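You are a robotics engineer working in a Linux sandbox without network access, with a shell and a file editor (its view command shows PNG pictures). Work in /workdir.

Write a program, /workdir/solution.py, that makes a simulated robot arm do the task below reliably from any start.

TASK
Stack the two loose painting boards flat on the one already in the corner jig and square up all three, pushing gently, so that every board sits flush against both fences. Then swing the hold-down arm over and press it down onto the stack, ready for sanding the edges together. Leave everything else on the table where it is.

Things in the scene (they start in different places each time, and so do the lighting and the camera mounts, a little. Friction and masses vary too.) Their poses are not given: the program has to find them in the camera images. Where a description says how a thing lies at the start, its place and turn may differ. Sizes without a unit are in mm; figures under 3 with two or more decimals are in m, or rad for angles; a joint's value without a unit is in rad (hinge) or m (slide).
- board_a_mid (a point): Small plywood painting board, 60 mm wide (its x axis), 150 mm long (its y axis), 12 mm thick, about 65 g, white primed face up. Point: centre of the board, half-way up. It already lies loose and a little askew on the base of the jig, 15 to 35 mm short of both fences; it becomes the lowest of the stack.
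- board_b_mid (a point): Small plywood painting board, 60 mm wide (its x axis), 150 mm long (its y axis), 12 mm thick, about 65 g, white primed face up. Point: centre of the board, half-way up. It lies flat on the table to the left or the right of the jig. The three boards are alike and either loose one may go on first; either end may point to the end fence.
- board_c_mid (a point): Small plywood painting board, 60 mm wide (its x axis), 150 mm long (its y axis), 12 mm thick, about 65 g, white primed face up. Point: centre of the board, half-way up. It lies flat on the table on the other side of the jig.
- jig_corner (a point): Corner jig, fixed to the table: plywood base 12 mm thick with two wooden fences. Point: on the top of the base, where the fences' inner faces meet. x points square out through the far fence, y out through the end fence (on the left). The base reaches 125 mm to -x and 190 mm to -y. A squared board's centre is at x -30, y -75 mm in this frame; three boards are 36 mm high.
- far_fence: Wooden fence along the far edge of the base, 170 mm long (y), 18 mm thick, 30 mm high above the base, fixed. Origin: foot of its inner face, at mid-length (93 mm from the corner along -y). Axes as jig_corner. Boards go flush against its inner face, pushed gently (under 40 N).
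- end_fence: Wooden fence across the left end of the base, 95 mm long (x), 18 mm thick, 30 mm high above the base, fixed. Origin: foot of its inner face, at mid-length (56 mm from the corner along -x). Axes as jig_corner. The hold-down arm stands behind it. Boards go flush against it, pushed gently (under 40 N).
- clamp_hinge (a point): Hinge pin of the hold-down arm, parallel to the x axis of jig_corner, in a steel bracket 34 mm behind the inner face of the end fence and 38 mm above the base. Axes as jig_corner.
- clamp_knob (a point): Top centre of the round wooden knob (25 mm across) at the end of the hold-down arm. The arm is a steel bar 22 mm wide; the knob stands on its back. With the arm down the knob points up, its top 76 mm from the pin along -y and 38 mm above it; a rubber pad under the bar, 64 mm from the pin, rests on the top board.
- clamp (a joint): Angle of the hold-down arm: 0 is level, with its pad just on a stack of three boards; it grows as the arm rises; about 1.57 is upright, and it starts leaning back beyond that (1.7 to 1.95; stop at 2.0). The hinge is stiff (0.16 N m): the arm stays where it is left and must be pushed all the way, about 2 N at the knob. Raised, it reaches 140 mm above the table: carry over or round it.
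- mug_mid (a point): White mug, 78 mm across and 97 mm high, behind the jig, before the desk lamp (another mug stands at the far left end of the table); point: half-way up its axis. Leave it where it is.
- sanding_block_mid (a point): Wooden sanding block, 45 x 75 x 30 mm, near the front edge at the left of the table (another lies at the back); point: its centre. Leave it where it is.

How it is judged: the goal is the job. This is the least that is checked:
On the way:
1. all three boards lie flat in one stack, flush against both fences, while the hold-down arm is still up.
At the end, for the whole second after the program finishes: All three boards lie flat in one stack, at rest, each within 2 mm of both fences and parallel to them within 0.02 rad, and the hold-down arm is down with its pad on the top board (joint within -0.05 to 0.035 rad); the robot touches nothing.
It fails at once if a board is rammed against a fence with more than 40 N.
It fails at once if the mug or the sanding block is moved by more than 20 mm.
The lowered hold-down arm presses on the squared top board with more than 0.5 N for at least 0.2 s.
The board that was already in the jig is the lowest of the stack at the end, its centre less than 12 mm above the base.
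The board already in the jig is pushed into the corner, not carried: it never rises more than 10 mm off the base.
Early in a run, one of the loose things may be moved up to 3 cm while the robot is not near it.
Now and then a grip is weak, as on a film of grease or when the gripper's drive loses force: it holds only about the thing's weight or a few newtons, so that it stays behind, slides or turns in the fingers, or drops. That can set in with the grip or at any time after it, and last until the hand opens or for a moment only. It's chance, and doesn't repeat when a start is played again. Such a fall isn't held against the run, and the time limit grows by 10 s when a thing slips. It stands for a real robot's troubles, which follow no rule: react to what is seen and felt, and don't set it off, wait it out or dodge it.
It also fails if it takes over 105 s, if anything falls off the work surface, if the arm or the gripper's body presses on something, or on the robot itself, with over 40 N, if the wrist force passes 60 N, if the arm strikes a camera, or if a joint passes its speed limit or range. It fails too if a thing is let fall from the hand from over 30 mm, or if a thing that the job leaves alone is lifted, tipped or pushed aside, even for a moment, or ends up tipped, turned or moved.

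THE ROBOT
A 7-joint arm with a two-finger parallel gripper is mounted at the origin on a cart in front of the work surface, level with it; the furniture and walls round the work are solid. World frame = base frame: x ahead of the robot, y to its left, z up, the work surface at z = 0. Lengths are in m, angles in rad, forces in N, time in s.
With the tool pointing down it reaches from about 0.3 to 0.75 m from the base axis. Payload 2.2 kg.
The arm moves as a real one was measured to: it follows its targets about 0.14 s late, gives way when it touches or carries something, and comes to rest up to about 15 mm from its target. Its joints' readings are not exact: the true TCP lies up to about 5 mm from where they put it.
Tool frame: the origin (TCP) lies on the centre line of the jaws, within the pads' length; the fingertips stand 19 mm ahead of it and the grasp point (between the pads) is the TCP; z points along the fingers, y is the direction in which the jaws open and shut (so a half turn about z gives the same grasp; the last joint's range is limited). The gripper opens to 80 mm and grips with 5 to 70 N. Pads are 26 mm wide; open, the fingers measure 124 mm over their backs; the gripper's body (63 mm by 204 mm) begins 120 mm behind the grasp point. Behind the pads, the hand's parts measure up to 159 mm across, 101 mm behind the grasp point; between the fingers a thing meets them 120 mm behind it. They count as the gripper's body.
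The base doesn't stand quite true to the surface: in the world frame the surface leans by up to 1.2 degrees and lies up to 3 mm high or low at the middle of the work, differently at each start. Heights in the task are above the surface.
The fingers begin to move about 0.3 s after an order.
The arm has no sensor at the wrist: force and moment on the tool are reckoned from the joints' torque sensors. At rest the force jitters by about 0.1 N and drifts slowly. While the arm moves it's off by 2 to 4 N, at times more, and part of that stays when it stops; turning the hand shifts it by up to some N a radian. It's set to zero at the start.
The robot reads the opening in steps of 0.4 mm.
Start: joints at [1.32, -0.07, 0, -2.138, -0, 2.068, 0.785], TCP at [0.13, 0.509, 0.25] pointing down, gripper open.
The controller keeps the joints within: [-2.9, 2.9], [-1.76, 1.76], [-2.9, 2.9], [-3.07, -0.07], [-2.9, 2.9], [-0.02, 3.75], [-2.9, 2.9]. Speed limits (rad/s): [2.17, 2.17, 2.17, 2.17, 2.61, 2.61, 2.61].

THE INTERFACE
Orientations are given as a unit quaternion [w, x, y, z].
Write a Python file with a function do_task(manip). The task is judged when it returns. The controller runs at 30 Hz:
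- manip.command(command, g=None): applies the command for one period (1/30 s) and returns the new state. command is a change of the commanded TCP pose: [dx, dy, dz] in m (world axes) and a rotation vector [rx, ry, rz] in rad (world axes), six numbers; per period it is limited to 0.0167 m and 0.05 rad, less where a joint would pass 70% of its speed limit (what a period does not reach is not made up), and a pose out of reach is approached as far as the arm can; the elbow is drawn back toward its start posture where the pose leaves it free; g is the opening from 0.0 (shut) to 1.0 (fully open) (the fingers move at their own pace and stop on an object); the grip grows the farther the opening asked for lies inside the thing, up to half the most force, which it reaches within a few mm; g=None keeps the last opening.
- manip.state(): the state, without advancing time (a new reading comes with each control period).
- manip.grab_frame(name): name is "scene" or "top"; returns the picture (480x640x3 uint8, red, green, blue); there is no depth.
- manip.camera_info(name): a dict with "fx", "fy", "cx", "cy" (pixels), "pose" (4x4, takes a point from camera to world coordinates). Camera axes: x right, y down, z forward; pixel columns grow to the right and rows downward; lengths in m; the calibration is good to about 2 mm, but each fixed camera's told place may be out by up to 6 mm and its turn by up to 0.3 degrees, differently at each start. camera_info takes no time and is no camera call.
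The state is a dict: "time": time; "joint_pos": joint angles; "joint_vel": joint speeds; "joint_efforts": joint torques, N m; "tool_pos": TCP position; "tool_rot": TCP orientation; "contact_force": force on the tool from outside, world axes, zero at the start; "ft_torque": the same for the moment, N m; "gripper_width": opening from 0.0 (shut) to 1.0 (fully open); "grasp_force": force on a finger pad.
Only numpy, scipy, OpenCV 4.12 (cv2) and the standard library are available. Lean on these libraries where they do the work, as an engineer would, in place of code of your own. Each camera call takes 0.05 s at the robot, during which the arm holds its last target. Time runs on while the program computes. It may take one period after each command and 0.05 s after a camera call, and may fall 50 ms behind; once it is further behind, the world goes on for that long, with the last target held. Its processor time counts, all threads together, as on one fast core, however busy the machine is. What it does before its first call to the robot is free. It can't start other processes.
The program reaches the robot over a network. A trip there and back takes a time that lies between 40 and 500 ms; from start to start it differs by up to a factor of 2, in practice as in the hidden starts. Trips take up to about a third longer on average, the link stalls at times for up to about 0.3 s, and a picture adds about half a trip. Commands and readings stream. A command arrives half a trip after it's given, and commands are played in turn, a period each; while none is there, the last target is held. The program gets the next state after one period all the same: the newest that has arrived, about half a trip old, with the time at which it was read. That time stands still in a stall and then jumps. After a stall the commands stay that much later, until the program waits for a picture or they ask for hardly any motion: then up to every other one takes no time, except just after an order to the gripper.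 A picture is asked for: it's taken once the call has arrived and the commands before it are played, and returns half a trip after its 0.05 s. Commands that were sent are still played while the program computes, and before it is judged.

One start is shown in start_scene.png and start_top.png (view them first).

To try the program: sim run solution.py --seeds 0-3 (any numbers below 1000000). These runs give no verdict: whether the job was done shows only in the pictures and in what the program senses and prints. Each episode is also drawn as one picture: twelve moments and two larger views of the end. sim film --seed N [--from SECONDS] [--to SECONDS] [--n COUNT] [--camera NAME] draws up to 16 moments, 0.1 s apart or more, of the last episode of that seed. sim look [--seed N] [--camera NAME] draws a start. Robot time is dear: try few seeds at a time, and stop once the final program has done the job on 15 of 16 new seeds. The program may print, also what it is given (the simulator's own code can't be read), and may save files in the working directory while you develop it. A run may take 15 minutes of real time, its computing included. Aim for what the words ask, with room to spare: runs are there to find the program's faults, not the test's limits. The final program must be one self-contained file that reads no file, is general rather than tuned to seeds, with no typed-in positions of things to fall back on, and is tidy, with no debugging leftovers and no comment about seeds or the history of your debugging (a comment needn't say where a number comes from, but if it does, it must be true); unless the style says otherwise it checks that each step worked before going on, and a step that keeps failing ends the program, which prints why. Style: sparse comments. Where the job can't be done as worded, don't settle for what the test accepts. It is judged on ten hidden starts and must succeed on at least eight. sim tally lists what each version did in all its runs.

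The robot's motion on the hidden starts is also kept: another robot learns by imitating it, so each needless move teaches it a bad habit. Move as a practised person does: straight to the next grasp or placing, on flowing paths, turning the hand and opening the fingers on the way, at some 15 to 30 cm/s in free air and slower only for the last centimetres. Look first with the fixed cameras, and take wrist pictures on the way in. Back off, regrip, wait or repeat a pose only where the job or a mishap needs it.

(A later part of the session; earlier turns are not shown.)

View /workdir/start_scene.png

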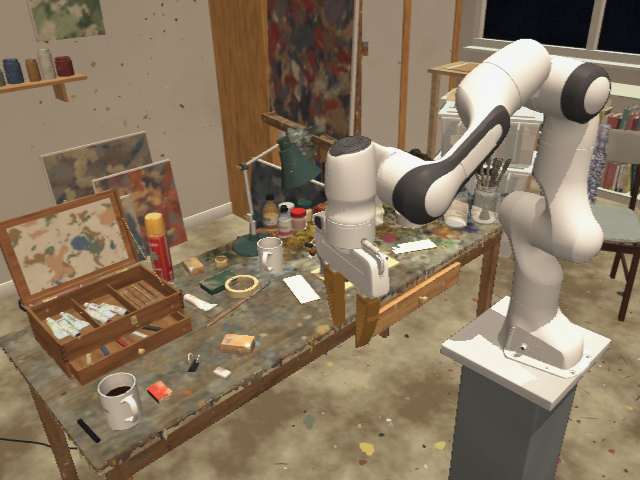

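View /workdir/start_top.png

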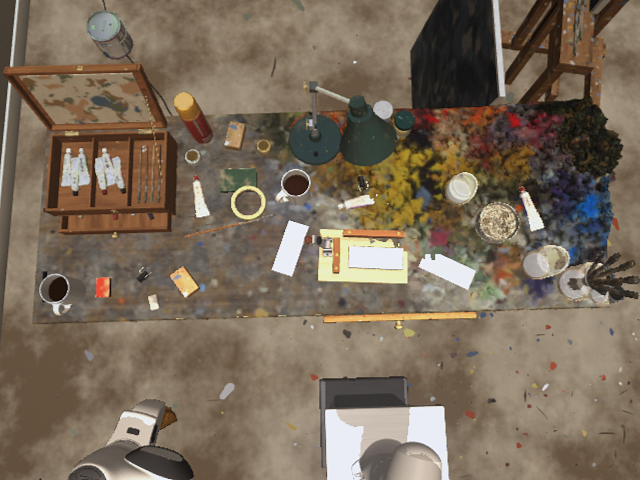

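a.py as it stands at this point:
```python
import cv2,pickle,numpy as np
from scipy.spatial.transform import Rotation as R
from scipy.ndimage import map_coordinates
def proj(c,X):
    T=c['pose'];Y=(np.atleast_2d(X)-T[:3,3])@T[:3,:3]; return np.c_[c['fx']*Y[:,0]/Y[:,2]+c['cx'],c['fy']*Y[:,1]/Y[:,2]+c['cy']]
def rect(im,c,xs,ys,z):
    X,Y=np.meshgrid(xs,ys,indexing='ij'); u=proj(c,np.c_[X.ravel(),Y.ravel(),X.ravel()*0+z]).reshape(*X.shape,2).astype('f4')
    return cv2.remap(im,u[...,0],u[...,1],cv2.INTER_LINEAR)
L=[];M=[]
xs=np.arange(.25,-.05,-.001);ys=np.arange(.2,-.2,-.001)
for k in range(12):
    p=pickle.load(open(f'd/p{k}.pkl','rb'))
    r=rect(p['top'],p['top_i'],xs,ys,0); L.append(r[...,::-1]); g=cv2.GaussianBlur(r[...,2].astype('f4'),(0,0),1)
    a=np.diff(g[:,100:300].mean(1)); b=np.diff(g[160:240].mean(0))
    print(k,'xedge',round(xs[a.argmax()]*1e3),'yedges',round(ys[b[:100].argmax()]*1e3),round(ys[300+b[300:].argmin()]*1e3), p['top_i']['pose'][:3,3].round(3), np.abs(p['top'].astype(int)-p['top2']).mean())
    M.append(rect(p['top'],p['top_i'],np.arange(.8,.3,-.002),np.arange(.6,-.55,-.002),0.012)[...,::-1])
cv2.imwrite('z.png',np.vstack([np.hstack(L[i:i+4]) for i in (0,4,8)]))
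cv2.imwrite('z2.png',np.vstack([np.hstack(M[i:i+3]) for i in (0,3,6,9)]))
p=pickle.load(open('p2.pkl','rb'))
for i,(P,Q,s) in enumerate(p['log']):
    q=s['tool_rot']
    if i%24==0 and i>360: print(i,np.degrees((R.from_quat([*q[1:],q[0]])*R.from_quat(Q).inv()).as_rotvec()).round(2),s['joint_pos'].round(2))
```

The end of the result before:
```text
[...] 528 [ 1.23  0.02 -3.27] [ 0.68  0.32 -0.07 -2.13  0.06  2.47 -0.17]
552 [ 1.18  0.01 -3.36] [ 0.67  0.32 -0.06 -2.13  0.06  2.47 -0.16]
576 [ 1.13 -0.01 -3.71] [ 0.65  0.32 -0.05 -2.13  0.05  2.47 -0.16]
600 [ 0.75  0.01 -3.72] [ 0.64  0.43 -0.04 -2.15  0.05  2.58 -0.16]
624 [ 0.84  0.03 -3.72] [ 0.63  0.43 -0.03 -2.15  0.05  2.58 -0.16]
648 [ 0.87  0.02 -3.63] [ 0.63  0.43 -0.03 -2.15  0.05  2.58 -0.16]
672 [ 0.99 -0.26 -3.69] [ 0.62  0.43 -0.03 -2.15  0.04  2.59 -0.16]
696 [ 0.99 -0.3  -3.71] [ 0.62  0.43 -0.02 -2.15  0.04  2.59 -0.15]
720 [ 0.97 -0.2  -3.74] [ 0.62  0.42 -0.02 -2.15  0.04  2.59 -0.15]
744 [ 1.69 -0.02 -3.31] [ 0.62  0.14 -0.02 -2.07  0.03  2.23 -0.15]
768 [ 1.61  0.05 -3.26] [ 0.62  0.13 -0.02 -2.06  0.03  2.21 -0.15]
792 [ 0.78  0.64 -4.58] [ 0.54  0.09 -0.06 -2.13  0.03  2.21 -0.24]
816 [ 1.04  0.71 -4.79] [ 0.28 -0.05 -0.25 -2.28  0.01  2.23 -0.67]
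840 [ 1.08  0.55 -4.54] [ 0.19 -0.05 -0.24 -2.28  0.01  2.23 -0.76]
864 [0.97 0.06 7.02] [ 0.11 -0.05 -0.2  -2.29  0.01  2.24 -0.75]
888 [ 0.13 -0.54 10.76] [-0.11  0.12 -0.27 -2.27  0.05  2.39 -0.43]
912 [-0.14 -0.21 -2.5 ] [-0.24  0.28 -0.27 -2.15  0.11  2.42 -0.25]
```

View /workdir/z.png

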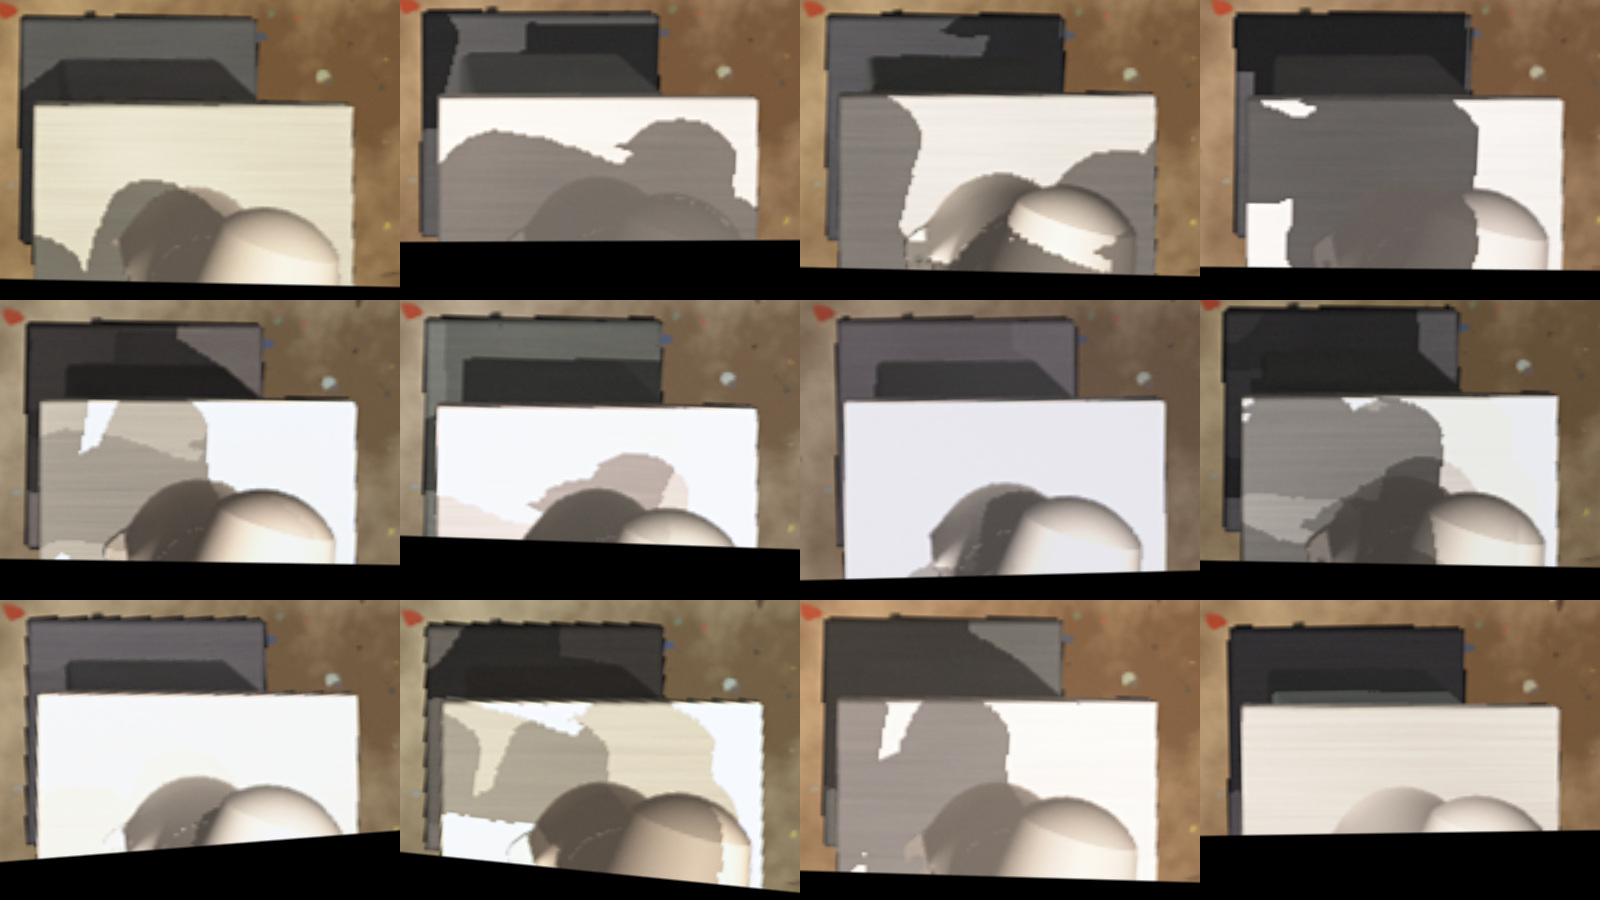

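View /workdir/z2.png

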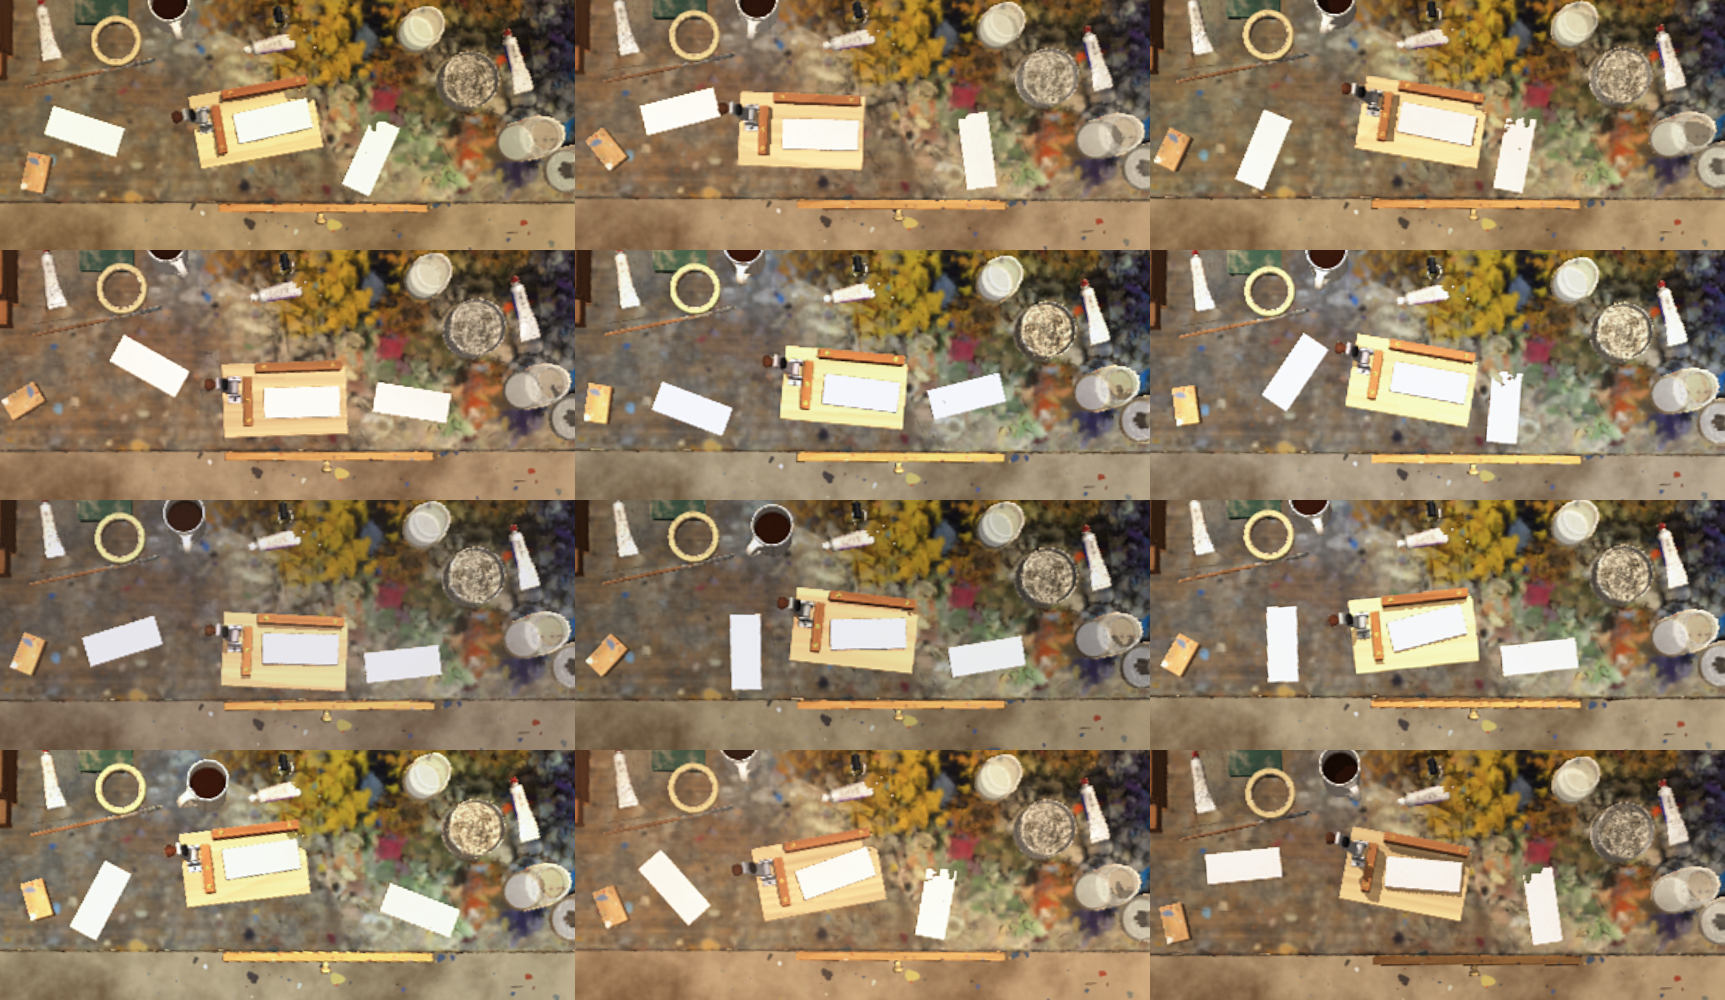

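```bash
cd /workdir; cat > v.py <<'E'
"""Stack three painting boards in a corner jig, square them up and clamp them.

Points are (x, y, height above the table) in m unless called world points.
A pose is (x, y, height, yaw, pitch, roll); a board's is that of its top face.
"""
from collections import deque

import cv2
import numpy as np
from scipy.ndimage import gaussian_filter1d, map_coordinates
from scipy.optimize import least_squares, minimize
from scipy.spatial.transform import Rotation

cv2.setNumThreads(1)

WIDTH, LENGTH, THICK = 0.060, 0.150, 0.012
BASE, FENCE = 0.012, 0.030
FENCES = [(0.0, 0.018, -0.178, -0.008), (-0.1035, -0.0085, 0.0, 0.018)]
HINGE = np.array([-0.030, 0.034, 0.038])
KNOB_ALONG, KNOB_OUT, CLAMP_TOP = 0.076, 0.038, 0.140

STROKE, PAD, TIP = 0.080, 0.026, 0.019
# Height above the fingertip and the finger's thickness there.
WEDGE = np.array([[0.0, 0.002], [0.019, 0.012], [0.038, 0.022], [0.080, 0.037], [0.139, 0.040]])
REACH = (0.36, 0.76, -0.50, 0.56)


class Failure(Exception):
    pass


def wrap(angle, period=2 * np.pi):
    return (angle + period / 2) % period - period / 2


def turn(pose):
    return Rotation.from_euler("ZYX", pose[3:6]).as_matrix()


def place(pose, points):
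    return np.asarray(points) @ turn(pose).T + pose[:3]


def local(pose, points):
    return (np.asarray(points) - pose[:3]) @ turn(pose)


def flat(x, y, height, yaw):
    return np.array([x, y, height, yaw, 0.0, 0.0])


def tool_rotation(state):
    return Rotation.from_quat(np.roll(state["tool_rot"], -1))


def outline(*rectangles, height=0.0):
    """Points along the edges of (x0, x1, y0, y1) rectangles, and their outward normals."""
    points, normals = [], []
    for x0, x1, y0, y1 in rectangles:
        for y in np.linspace(y0 + 0.003, y1 - 0.003, round((y1 - y0) / 0.004)):
            points += [(x0, y, height), (x1, y, height)]
            normals += [(-1, 0, 0), (1, 0, 0)]
        for x in np.linspace(x0 + 0.003, x1 - 0.003, round((x1 - x0) / 0.004)):
            points += [(x, y0, height), (x, y1, height)]
            normals += [(0, -1, 0), (0, 1, 0)]
    return np.array(points), np.array(normals, float)


BOARD_EDGES = outline((-WIDTH / 2, WIDTH / 2, -LENGTH / 2, LENGTH / 2))
FENCE_EDGES = outline(*FENCES, height=FENCE / 2)


class Calibration:
    """Both cameras' mounting errors and the table's plane, as seen from the robot's own readings."""

    SPREAD = np.array(([0.003] * 3 + [0.0022] * 3) * 2 + [0.0028, 0.009, 0.009])
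    CAMERAS = ("top", "scene")

    def __init__(self, manip):
        self.info = {name: manip.camera_info(name) for name in self.CAMERAS}
        self.pairs, self.hands, self.touches = [], [], []
        self._set(np.zeros(len(self.SPREAD)))

    def _set(self, scaled):
        self.scaled = scaled
        error = scaled * self.SPREAD
        self.plane = error[12:]
        self.mount = {}
        for name, e in zip(self.CAMERAS, error[:12].reshape(2, 6)):
            c = self.info[name]
            pose = np.asarray(c["pose"])
            lens = np.array([[c["fx"], 0, c["cx"]], [0, c["fy"], c["cy"]], [0, 0, 1]])
            self.mount[name] = lens @ (cv2.Rodrigues(e[3:])[0] @ pose[:3, :3]).T, pose[:3, 3] + e[:3]

    def table_z(self, points):
        return self.plane[0] + (points[..., :2] - (np.mean(REACH[:2]), 0.0)) @ self.plane[1:]

    def to_world(self, points):
        world = np.array(points, float)
        world[..., 2] += self.table_z(world)
        return world

    def to_table(self, world):
        return world - (0, 0, self.table_z(world))

    def project_world(self, name, world):
        matrix, centre = self.mount[name]
        image = (world - centre) @ matrix.T
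        return image[..., :2] / image[..., 2:]

    def project(self, name, points):
        return self.project_world(name, self.to_world(points))

    def back_project(self, name, pixel, height):
        matrix, centre = self.mount[name]
        near = self.to_table(centre)
        ray = self.to_table(centre + np.linalg.solve(matrix, [*pixel, 1.0])) - near
        return near + ray * (height - near[2]) / ray[2]

    def _residuals(self, scaled):
        self._set(scaled)
        parts = [scaled]
        for top, scene, height in self.pairs:
            parts.append((self.project("scene", self.back_project("top", top, height)) - scene) / 0.5)
        for world, pixel, spread in self.hands:
            parts.append((self.project_world("scene", world) - pixel) / spread)
        for world in self.touches:
            parts.append([self.to_table(world)[2] / 0.001])
        return np.concatenate(parts)

    def update(self):
        self._set(least_squares(self._residuals, self.scaled, loss="soft_l1", f_scale=2.0, max_nfev=6).x)


class Picture:
    def __init__(self, calibration, name, rgb):
        self.calibration, self.name = calibration, name
        # Logarithms keep the contrast of an edge the same in light and in shadow.
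        self.log = np.log(rgb.astype(np.float32) + 12)
        self.white = self.log[..., 2] / 0.35
        self.orange = (self.log[..., 0] - self.log[..., 1]) / 0.2

    def sample(self, feature, points):
        pixels = self.calibration.project(self.name, points)
        return map_coordinates(getattr(self, feature), pixels.T[::-1], order=1, mode="nearest")

    def score(self, feature, edges, pose):
        """How much of the outline shows as an edge, from -1 to 1."""
        points, normals = edges
        both = place(pose, np.vstack([points - 0.0025 * normals, points + 0.0025 * normals]))
        inside, outside = self.sample(feature, both).reshape(2, -1)
        return np.tanh(inside - outside).mean()

    def search(self, feature, edges, height, area, yaws, count=1):
        """The best few level poses of an outline with its origin in an (x0, x1, y0, y1) area."""
        cell = 0.0025
        points, normals = edges
        margin = int(np.linalg.norm(points[:, :2], axis=1).max() / cell) + 2
        xs = np.arange(area[0] - margin * cell, area[1] + margin * cell, cell)
        ys = np.arange(area[2] - margin * cell, area[3] + margin * cell, cell)
        grid = np.stack(np.meshgrid(xs, ys, [height + points[0, 2]], indexing="ij"), -1).reshape(-1, 3)
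        plan = self.sample(feature, grid).reshape(len(xs), len(ys))
        slope = -2 * np.stack(np.gradient(plan), -1)
        size = np.linalg.norm(slope, axis=2, keepdims=True) + 1e-6
        slope = cv2.GaussianBlur((slope * np.tanh(size) / size).astype(np.float32), (0, 0), 0.8)
        maps = []
        for yaw in yaws:
            rotation = turn(flat(0, 0, 0, yaw))
            template = np.zeros((2 * margin + 1, 2 * margin + 1, 2), np.float32)
            i, j = np.round((points @ rotation.T)[:, :2] / cell).astype(int).T + margin
            template[i, j] = (normals @ rotation.T)[:, :2]
            maps.append(cv2.matchTemplate(slope, template, cv2.TM_CCORR))
        maps = np.array(maps)
        poses = []
        for _ in range(count):
            k, i, j = np.unravel_index(maps.argmax(), maps.shape)
            poses.append(flat(xs[i + margin], ys[j + margin], height, yaws[k]))
            maps[:, max(i - 8, 0):i + 9, max(j - 8, 0):j + 9] = -np.inf
        return poses

    def find(self, feature, edges, guess, shift, twist):
        """The level pose of an outline near a guess, and its score."""
        area = np.repeat(guess[:2], 2) + shift * np.array([-1, 1, -1, 1])
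        yaws = guess[3] + np.linspace(-twist, twist, 2 * round(twist / 0.06) + 1)
        return refine([self], feature, edges, self.search(feature, edges, guess[2], area, yaws)[0])

    def fingertips(self, state):
        """The point between the fingertips in the world and in the picture, or None if unclear."""
        rotation, half = tool_rotation(state), state["gripper_width"] * STROKE / 2
        world = state["tool_pos"] + rotation.apply([0, 0, TIP])
        pixel = self.calibration.project_world(self.name, world)
        zoom, radius, slack = 3, 48, 8
        origin = np.round(pixel).astype(int) - radius

        def silhouette(length):
            mask = np.zeros((2 * radius * zoom,) * 2, np.uint8)
            for side in (-1, 1):
                corners = [(x, side * (half + back * np.interp(up, *WEDGE.T)), -up)
                           for x in (-PAD / 2, PAD / 2) for back in (0, 1) for up in np.linspace(0, length, 5)]
                pixels = self.calibration.project_world(self.name, world + rotation.apply(corners))
                hull = cv2.convexHull(np.round(((pixels - origin + 0.5) * zoom - 0.5) * 16).astype(np.int32))
                cv2.fillConvexPoly(mask, hull, 1, shift=4)
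            return mask.astype(np.float32)

        side = 2 * (radius + slack)
        patch = cv2.getRectSubPix(self.log, (side, side), tuple(origin + radius - 0.5))
        patch = cv2.resize(patch, None, fx=zoom, fy=zoom)
        tint = np.dstack([3 * (patch[..., 0] - patch[..., 1]), 2 * (patch[..., 1] - patch[..., 2]), patch[..., 1]])
        body, lower = silhouette(0.100), silhouette(0.050)
        inner = slice(slack * zoom, -slack * zoom)
        colour = np.median(tint[inner, inner][cv2.erode(body, np.ones((13, 13))) > 0], axis=0)
        likeness = np.exp(-np.sum((tint - colour) ** 2, axis=2) / 0.25)
        template = (body - cv2.GaussianBlur(body, (0, 0), zoom)) * cv2.dilate(lower, np.ones((19, 19)))
        match = cv2.matchTemplate(likeness, template, cv2.TM_CCORR) / template[template > 0].sum()
        _, best, _, at = cv2.minMaxLoc(match)
        self.dbg = best, likeness, body, at
        return (world, pixel + np.array(at) / zoom - slack) if best > 0.3 else None


def refine(pictures, feature, edges, pose, free=(0, 1, 3)):
    free = list(free)
    steps = np.array([0.002, 0.002, 0.003, 0.025, 0.05, 0.08])[free]

    def moved(change):
        result = pose.copy()
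        result[free] += change * steps
        return result

    fit = minimize(lambda change: -np.mean([p.score(feature, edges, moved(change)) for p in pictures]),
                   np.zeros(len(free)), method="Nelder-Mead",
                   options=dict(initial_simplex=np.eye(len(free) + 1, len(free), -1), xatol=0.08, fatol=1e-3))
    return moved(fit.x), -fit.fun
E
cat > a.py <<'E'
from v import *
import pickle,time
np.set_printoptions(precision=3,suppress=True,linewidth=200)
class M:
    def __init__(s,p): s.p=p
    def camera_info(s,n): return s.p[n+'_i']
st=dict(tool_pos=np.array([0.13093,0.50858,0.25]),tool_rot=np.array([0,.79036,.61264,0]),gripper_width=1.)
L=[];F=[]
for k in range(12):
    p=pickle.load(open(f'd/p{k}.pkl','rb')); t=time.process_time()
    c=Calibration(M(p)); top=Picture(c,'top',p['top']); sc=Picture(c,'scene',p['scene'])
    B=[refine([top],'white',BOARD_EDGES,g) for g in top.search('white',BOARD_EDGES,THICK,REACH,np.arange(0,np.pi,.09),6)]
    t1=time.process_time()
    J=[refine([top],'orange',FENCE_EDGES,g) for g in top.search('orange',FENCE_EDGES,BASE,REACH,np.arange(-.5,.5,.05),3)]
    t2=time.process_time()
    print(k,np.array([s for _,s in B]),np.array([s for _,s in J]),J[0][0][:4],round(t1-t,2),round(t2-t1,2))
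    h=sc.fingertips(st); print('   hand',sc.dbg[0],h[1]-c.project_world('scene',h[0]),time.process_time()-t2)
    c.hands.append((*h,1.0))
    im=cv2.resize(p['top'][...,::-1],None,fx=2,fy=2,interpolation=cv2.INTER_CUBIC)
    for (b,s),E in [(b,BOARD_EDGES) for b in B[:3]]+[(J[0],FENCE_EDGES)]:
        for u in c.project('top',place(b,E[0])): im[int(u[1]*2+1),int(u[0]*2+1)]=(255,0,0)
    L.append(im[380:660,360:1000])
    for b,s in B[:3]:
        b2,s2=sc.find('white',BOARD_EDGES,b,.02,.06); print('   ',b[:4],(b2-b)[[0,1,3]],round(s2,2))
        if s2>.6 and np.linalg.norm(b[:2]-J[0][0][:2])>.14: c.pairs.append((c.project('top',b[:3]),c.project('scene',b2[:3]),b[2]))
    t=time.process_time(); o=c.project('top',np.array([.5,0,0.])); c.update(); print('    shift',(c.back_project('top',o,0)-[.5,0,0])*1e3,c.plane*1e3,round(time.process_time()-t,3))
    _,lk,body,at=sc.dbg; f=cv2.cvtColor((lk*255).astype('u1'),cv2.COLOR_GRAY2BGR); cv2.drawContours(f,cv2.findContours(body.astype('u1'),0,1)[0],-1,(0,0,255),1,offset=at); F.append(f)
cv2.imwrite('z.png',np.vstack([np.hstack(L[i:i+3]) for i in (0,3,6,9)]))
p=pickle.load(open('p2.pkl','rb')); c=Calibration(M(dict(top_i=p['top'],scene_i=p['scene'])))
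for i in (0,5,6,7,8,9):
    sc=Picture(c,'scene',p['pics'][i][0]); h=sc.fingertips(p['pics'][i][2]); print(i,sc.dbg[0],h and h[1]-c.project_world('scene',h[0]))
    _,lk,body,at=sc.dbg; f=cv2.cvtColor((lk*255).astype('u1'),cv2.COLOR_GRAY2BGR); cv2.drawContours(f,cv2.findContours(body.astype('u1'),0,1)[0],-1,(0,0,255),1,offset=at); F.append(f)
cv2.imwrite('z2.png',np.vstack([np.hstack(F[i:i+6]) for i in (0,6,12)]))
E
python3 a.py
```

View /workdir/z.png

View /workdir/z2.png

```text
0 [0.993 0.887 0.892 0.629 0.624 0.993] [0.875 0.478 0.328] [0.596 0.164 0.012 0.181] 1.04 0.74
   hand 0.4932367205619812 [-2.667 -0.333] 0.020531268999999686
    [0.538 0.432 0.012 2.832] [ 0.004 -0.002  0.012] 0.97
    [ 0.487 -0.14   0.012  1.146] [ 0.005 -0.     0.005] 0.82
    [0.56  0.055 0.012 0.225] [ 0.014 -0.017  0.004] 0.13
    shift [-0.53  -2.468  0.   ] [ 0.675 -0.233  2.143] 0.046
1 [0.991 0.91  0.863 0.693 0.63  0.991] [0.773 0.388 0.361] [ 0.594  0.212  0.012 -0.043] 0.94 0.72
   hand 0.42081302404403687 [1.667 0.667] 0.01847430800000005
    [0.578 0.391 0.012 0.248] [-0.01  -0.006 -0.01 ] 0.96
    [ 0.499 -0.204  0.012  1.691] [-0.019  0.01   0.014] 0.8
    [ 0.532  0.11   0.012 -0.022] [-0.     0.016 -0.023] 0.11
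    shift [-5.001 -2.23   0.   ] [-1.586  1.936 12.216] 0.052
2 [0.992 0.847 0.861 0.992 0.596 0.573] [0.767 0.401 0.333] [ 0.619  0.113  0.012 -0.164] 0.95 0.71
   hand 0.46759191155433655 [-2.667  2.667] 0.016441477999999954
    [0.501 0.374 0.012 1.179] [-0.011  0.008 -0.001] 0.97
    [ 0.492 -0.129  0.012  1.379] [0.012 0.019 0.003] 0.5
    [0.554 0.028 0.012 2.943] [-0.011  0.001  0.013] 0.22
    shift [-3.974 -2.3    0.   ] [-0.638  0.411 -2.455] 0.031
3 [0.992 0.966 0.87  0.622 0.666 0.659] [0.805 0.473 0.383] [0.553 0.099 0.012 0.034] 1.05 0.86
   hand 0.45528891682624817 [-2.333 -2.333] 0.0314176039999996
    [0.569 0.302 0.012 2.631] [ 0.006  0.005 -0.019] 0.96
    [ 0.496 -0.223  0.012  2.984] [ 0.001  0.01  -0.007] 0.9
    [ 0.496 -0.003  0.012  0.026] [ 0.014 -0.009  0.014] 0.39
    shift [-0.361  3.428  0.   ] [-1.989  1.322  4.902] 0.066
4 [0.989 0.935 0.655 0.657 0.665 0.787] [0.868 0.474 0.394] [ 0.583  0.123  0.012 -0.091] 0.99 0.73
   hand 0.44093799591064453 [-3. -3.] 0.01907804800000079
    [0.483 0.367 0.012 2.779] [ 0.01  -0.002 -0.007] 0.97
    [ 0.509 -0.182  0.012  0.248] [ 0.005  0.007 -0.014] 0.84
    [0.489 0.382 0.012 2.753] [ 0.004 -0.018  0.019] 0.97
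    shift [-0.899 -0.503  0.   ] [-0.88   0.546 14.209] 0.06
5 [0.987 0.751 0.755 0.583 0.58  0.603] [0.761 0.33  0.331] [ 0.603  0.132  0.012 -0.166] 0.94 0.79
   hand 0.4677901268005371 [-1.    -1.667] 0.01954687799999988
    [0.556 0.311 0.012 0.973] [ 0.009 -0.003  0.012] 0.95
    [ 0.49  -0.108  0.012  1.506] [ 0.015 -0.009  0.002] 0.6
    [0.536 0.041 0.012 2.968] [ 0.016 -0.004 -0.105] 0.2
    shift [1.539 0.53  0.   ] [ 0.437 -0.01   1.404] 0.033
6 [0.99  0.946 0.859 0.665 0.61  0.946] [0.722 0.357 0.323] [ 0.553  0.095  0.012 -0.046] 1.09 0.78
   hand 0.49145522713661194 [-3.667 -3.333] 0.019238929000000127
    [0.519 0.356 0.012 0.301] [ 0.015 -0.003  0.001] 0.96
    [ 0.473 -0.205  0.012  0.113] [ 0.012 -0.002 -0.005] 0.87
    [ 0.503 -0.     0.012 -0.02 ] [ 0.02  -0.02   0.079] 0.27
    shift [0.48  0.525 0.   ] [-0.089  0.43   4.637] 0.052
7 [0.992 0.965 0.892 0.721 0.654 0.594] [0.799 0.424 0.396] [ 0.599  0.101  0.012 -0.107] 0.82 0.7
   hand 0.3915736973285675 [0.333 1.   ] 0.014439397000000298
    [0.497 0.259 0.012 1.583] [-0.009  0.002  0.003] 0.66
    [ 0.488 -0.223  0.012  0.165] [-0.021  0.015 -0.021] 0.84
    [0.533 0.014 0.012 0.015] [-0.008 -0.014  0.074] 0.24
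    shift [-4.872 -0.185  0.   ] [-2.146  1.708 13.758] 0.066
8 [0.989 0.944 0.686 0.755 0.683 0.593] [0.843 0.398 0.368] [0.584 0.145 0.012 0.111] 0.85 0.69
   hand 0.4672435224056244 [-0.667  0.   ] 0.01685107799999841
    [0.512 0.336 0.012 1.594] [-0.012  0.003  0.016] 0.97
    [ 0.487 -0.178  0.012  0.114] [-0.01   0.003  0.005] 0.88
    [0.486 0.335 0.012 1.609] [0.014 0.004 0.002] 0.97
    shift [-3.859 -0.764  0.   ] [-1.026 -1.024  4.354] 0.055
9 [0.987 0.934 0.809 0.598 0.639 0.592] [0.803 0.431 0.358] [0.618 0.183 0.012 0.115] 0.85 0.72
   hand 0.447012335062027 [-2.333 -4.333] 0.015253947000001489
    [0.5   0.4   0.012 1.08 ] [ 0.013 -0.005 -0.   ] 0.96
    [ 0.48  -0.239  0.012  2.777] [ 0.016 -0.011  0.012] 0.85
    [0.583 0.078 0.012 0.151] [ 0.027  0.001 -0.169] 0.14
    shift [ 0.255 -0.259  0.   ] [ 0.17  -0.153 -0.849] 0.041
10 [0.984 0.872 0.763 0.984 0.648 0.637] [0.758 0.408 0.32 ] [0.592 0.188 0.012 0.184] 0.92 0.79
   hand 0.44486773014068604 [-1.667 -1.   ] 0.019704678000000087
    [0.526 0.402 0.012 2.304] [ 0.006 -0.007 -0.   ] 0.95
    [0.555 0.079 0.012 0.338] [-0.025  0.019  0.119] 0.07
    [ 0.5   -0.122  0.012  1.393] [ 0.001 -0.003  0.002] 0.7
    shift [-1.952 -2.714  0.   ] [0.438 0.063 6.782] 0.063
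11 [0.981 0.992 0.831 0.739 0.677 0.668] [0.746 0.426 0.408] [ 0.617  0.143  0.012 -0.188] 1.03 0.79
   hand 0.4666603207588196 [ 0.333 -0.333] 0.02110021900000092
    [0.552 0.054 0.012 3.059] [-0.019 -0.01   0.016] 0.08
    [0.569 0.414 0.012 0.102] [-0.002  0.007  0.009] 0.97
    [ 0.488 -0.184  0.012  1.722] [ 0.003  0.005 -0.009] 0.72
    shift [1.866 3.268 0.   ] [-0.972 -0.177 -4.759] 0.041
0 0.4517665505409241 [-2.667 -2.333]
5 0.4810631275177002 [-2.    -3.333]
6 0.42542558908462524 [-2.    -3.333]
7 0.47874248027801514 [-2.333 -4.   ]
8 0.4722359776496887 [-1.667 -3.667]
9 0.47134512662887573 [-1.667 -3.333]
```

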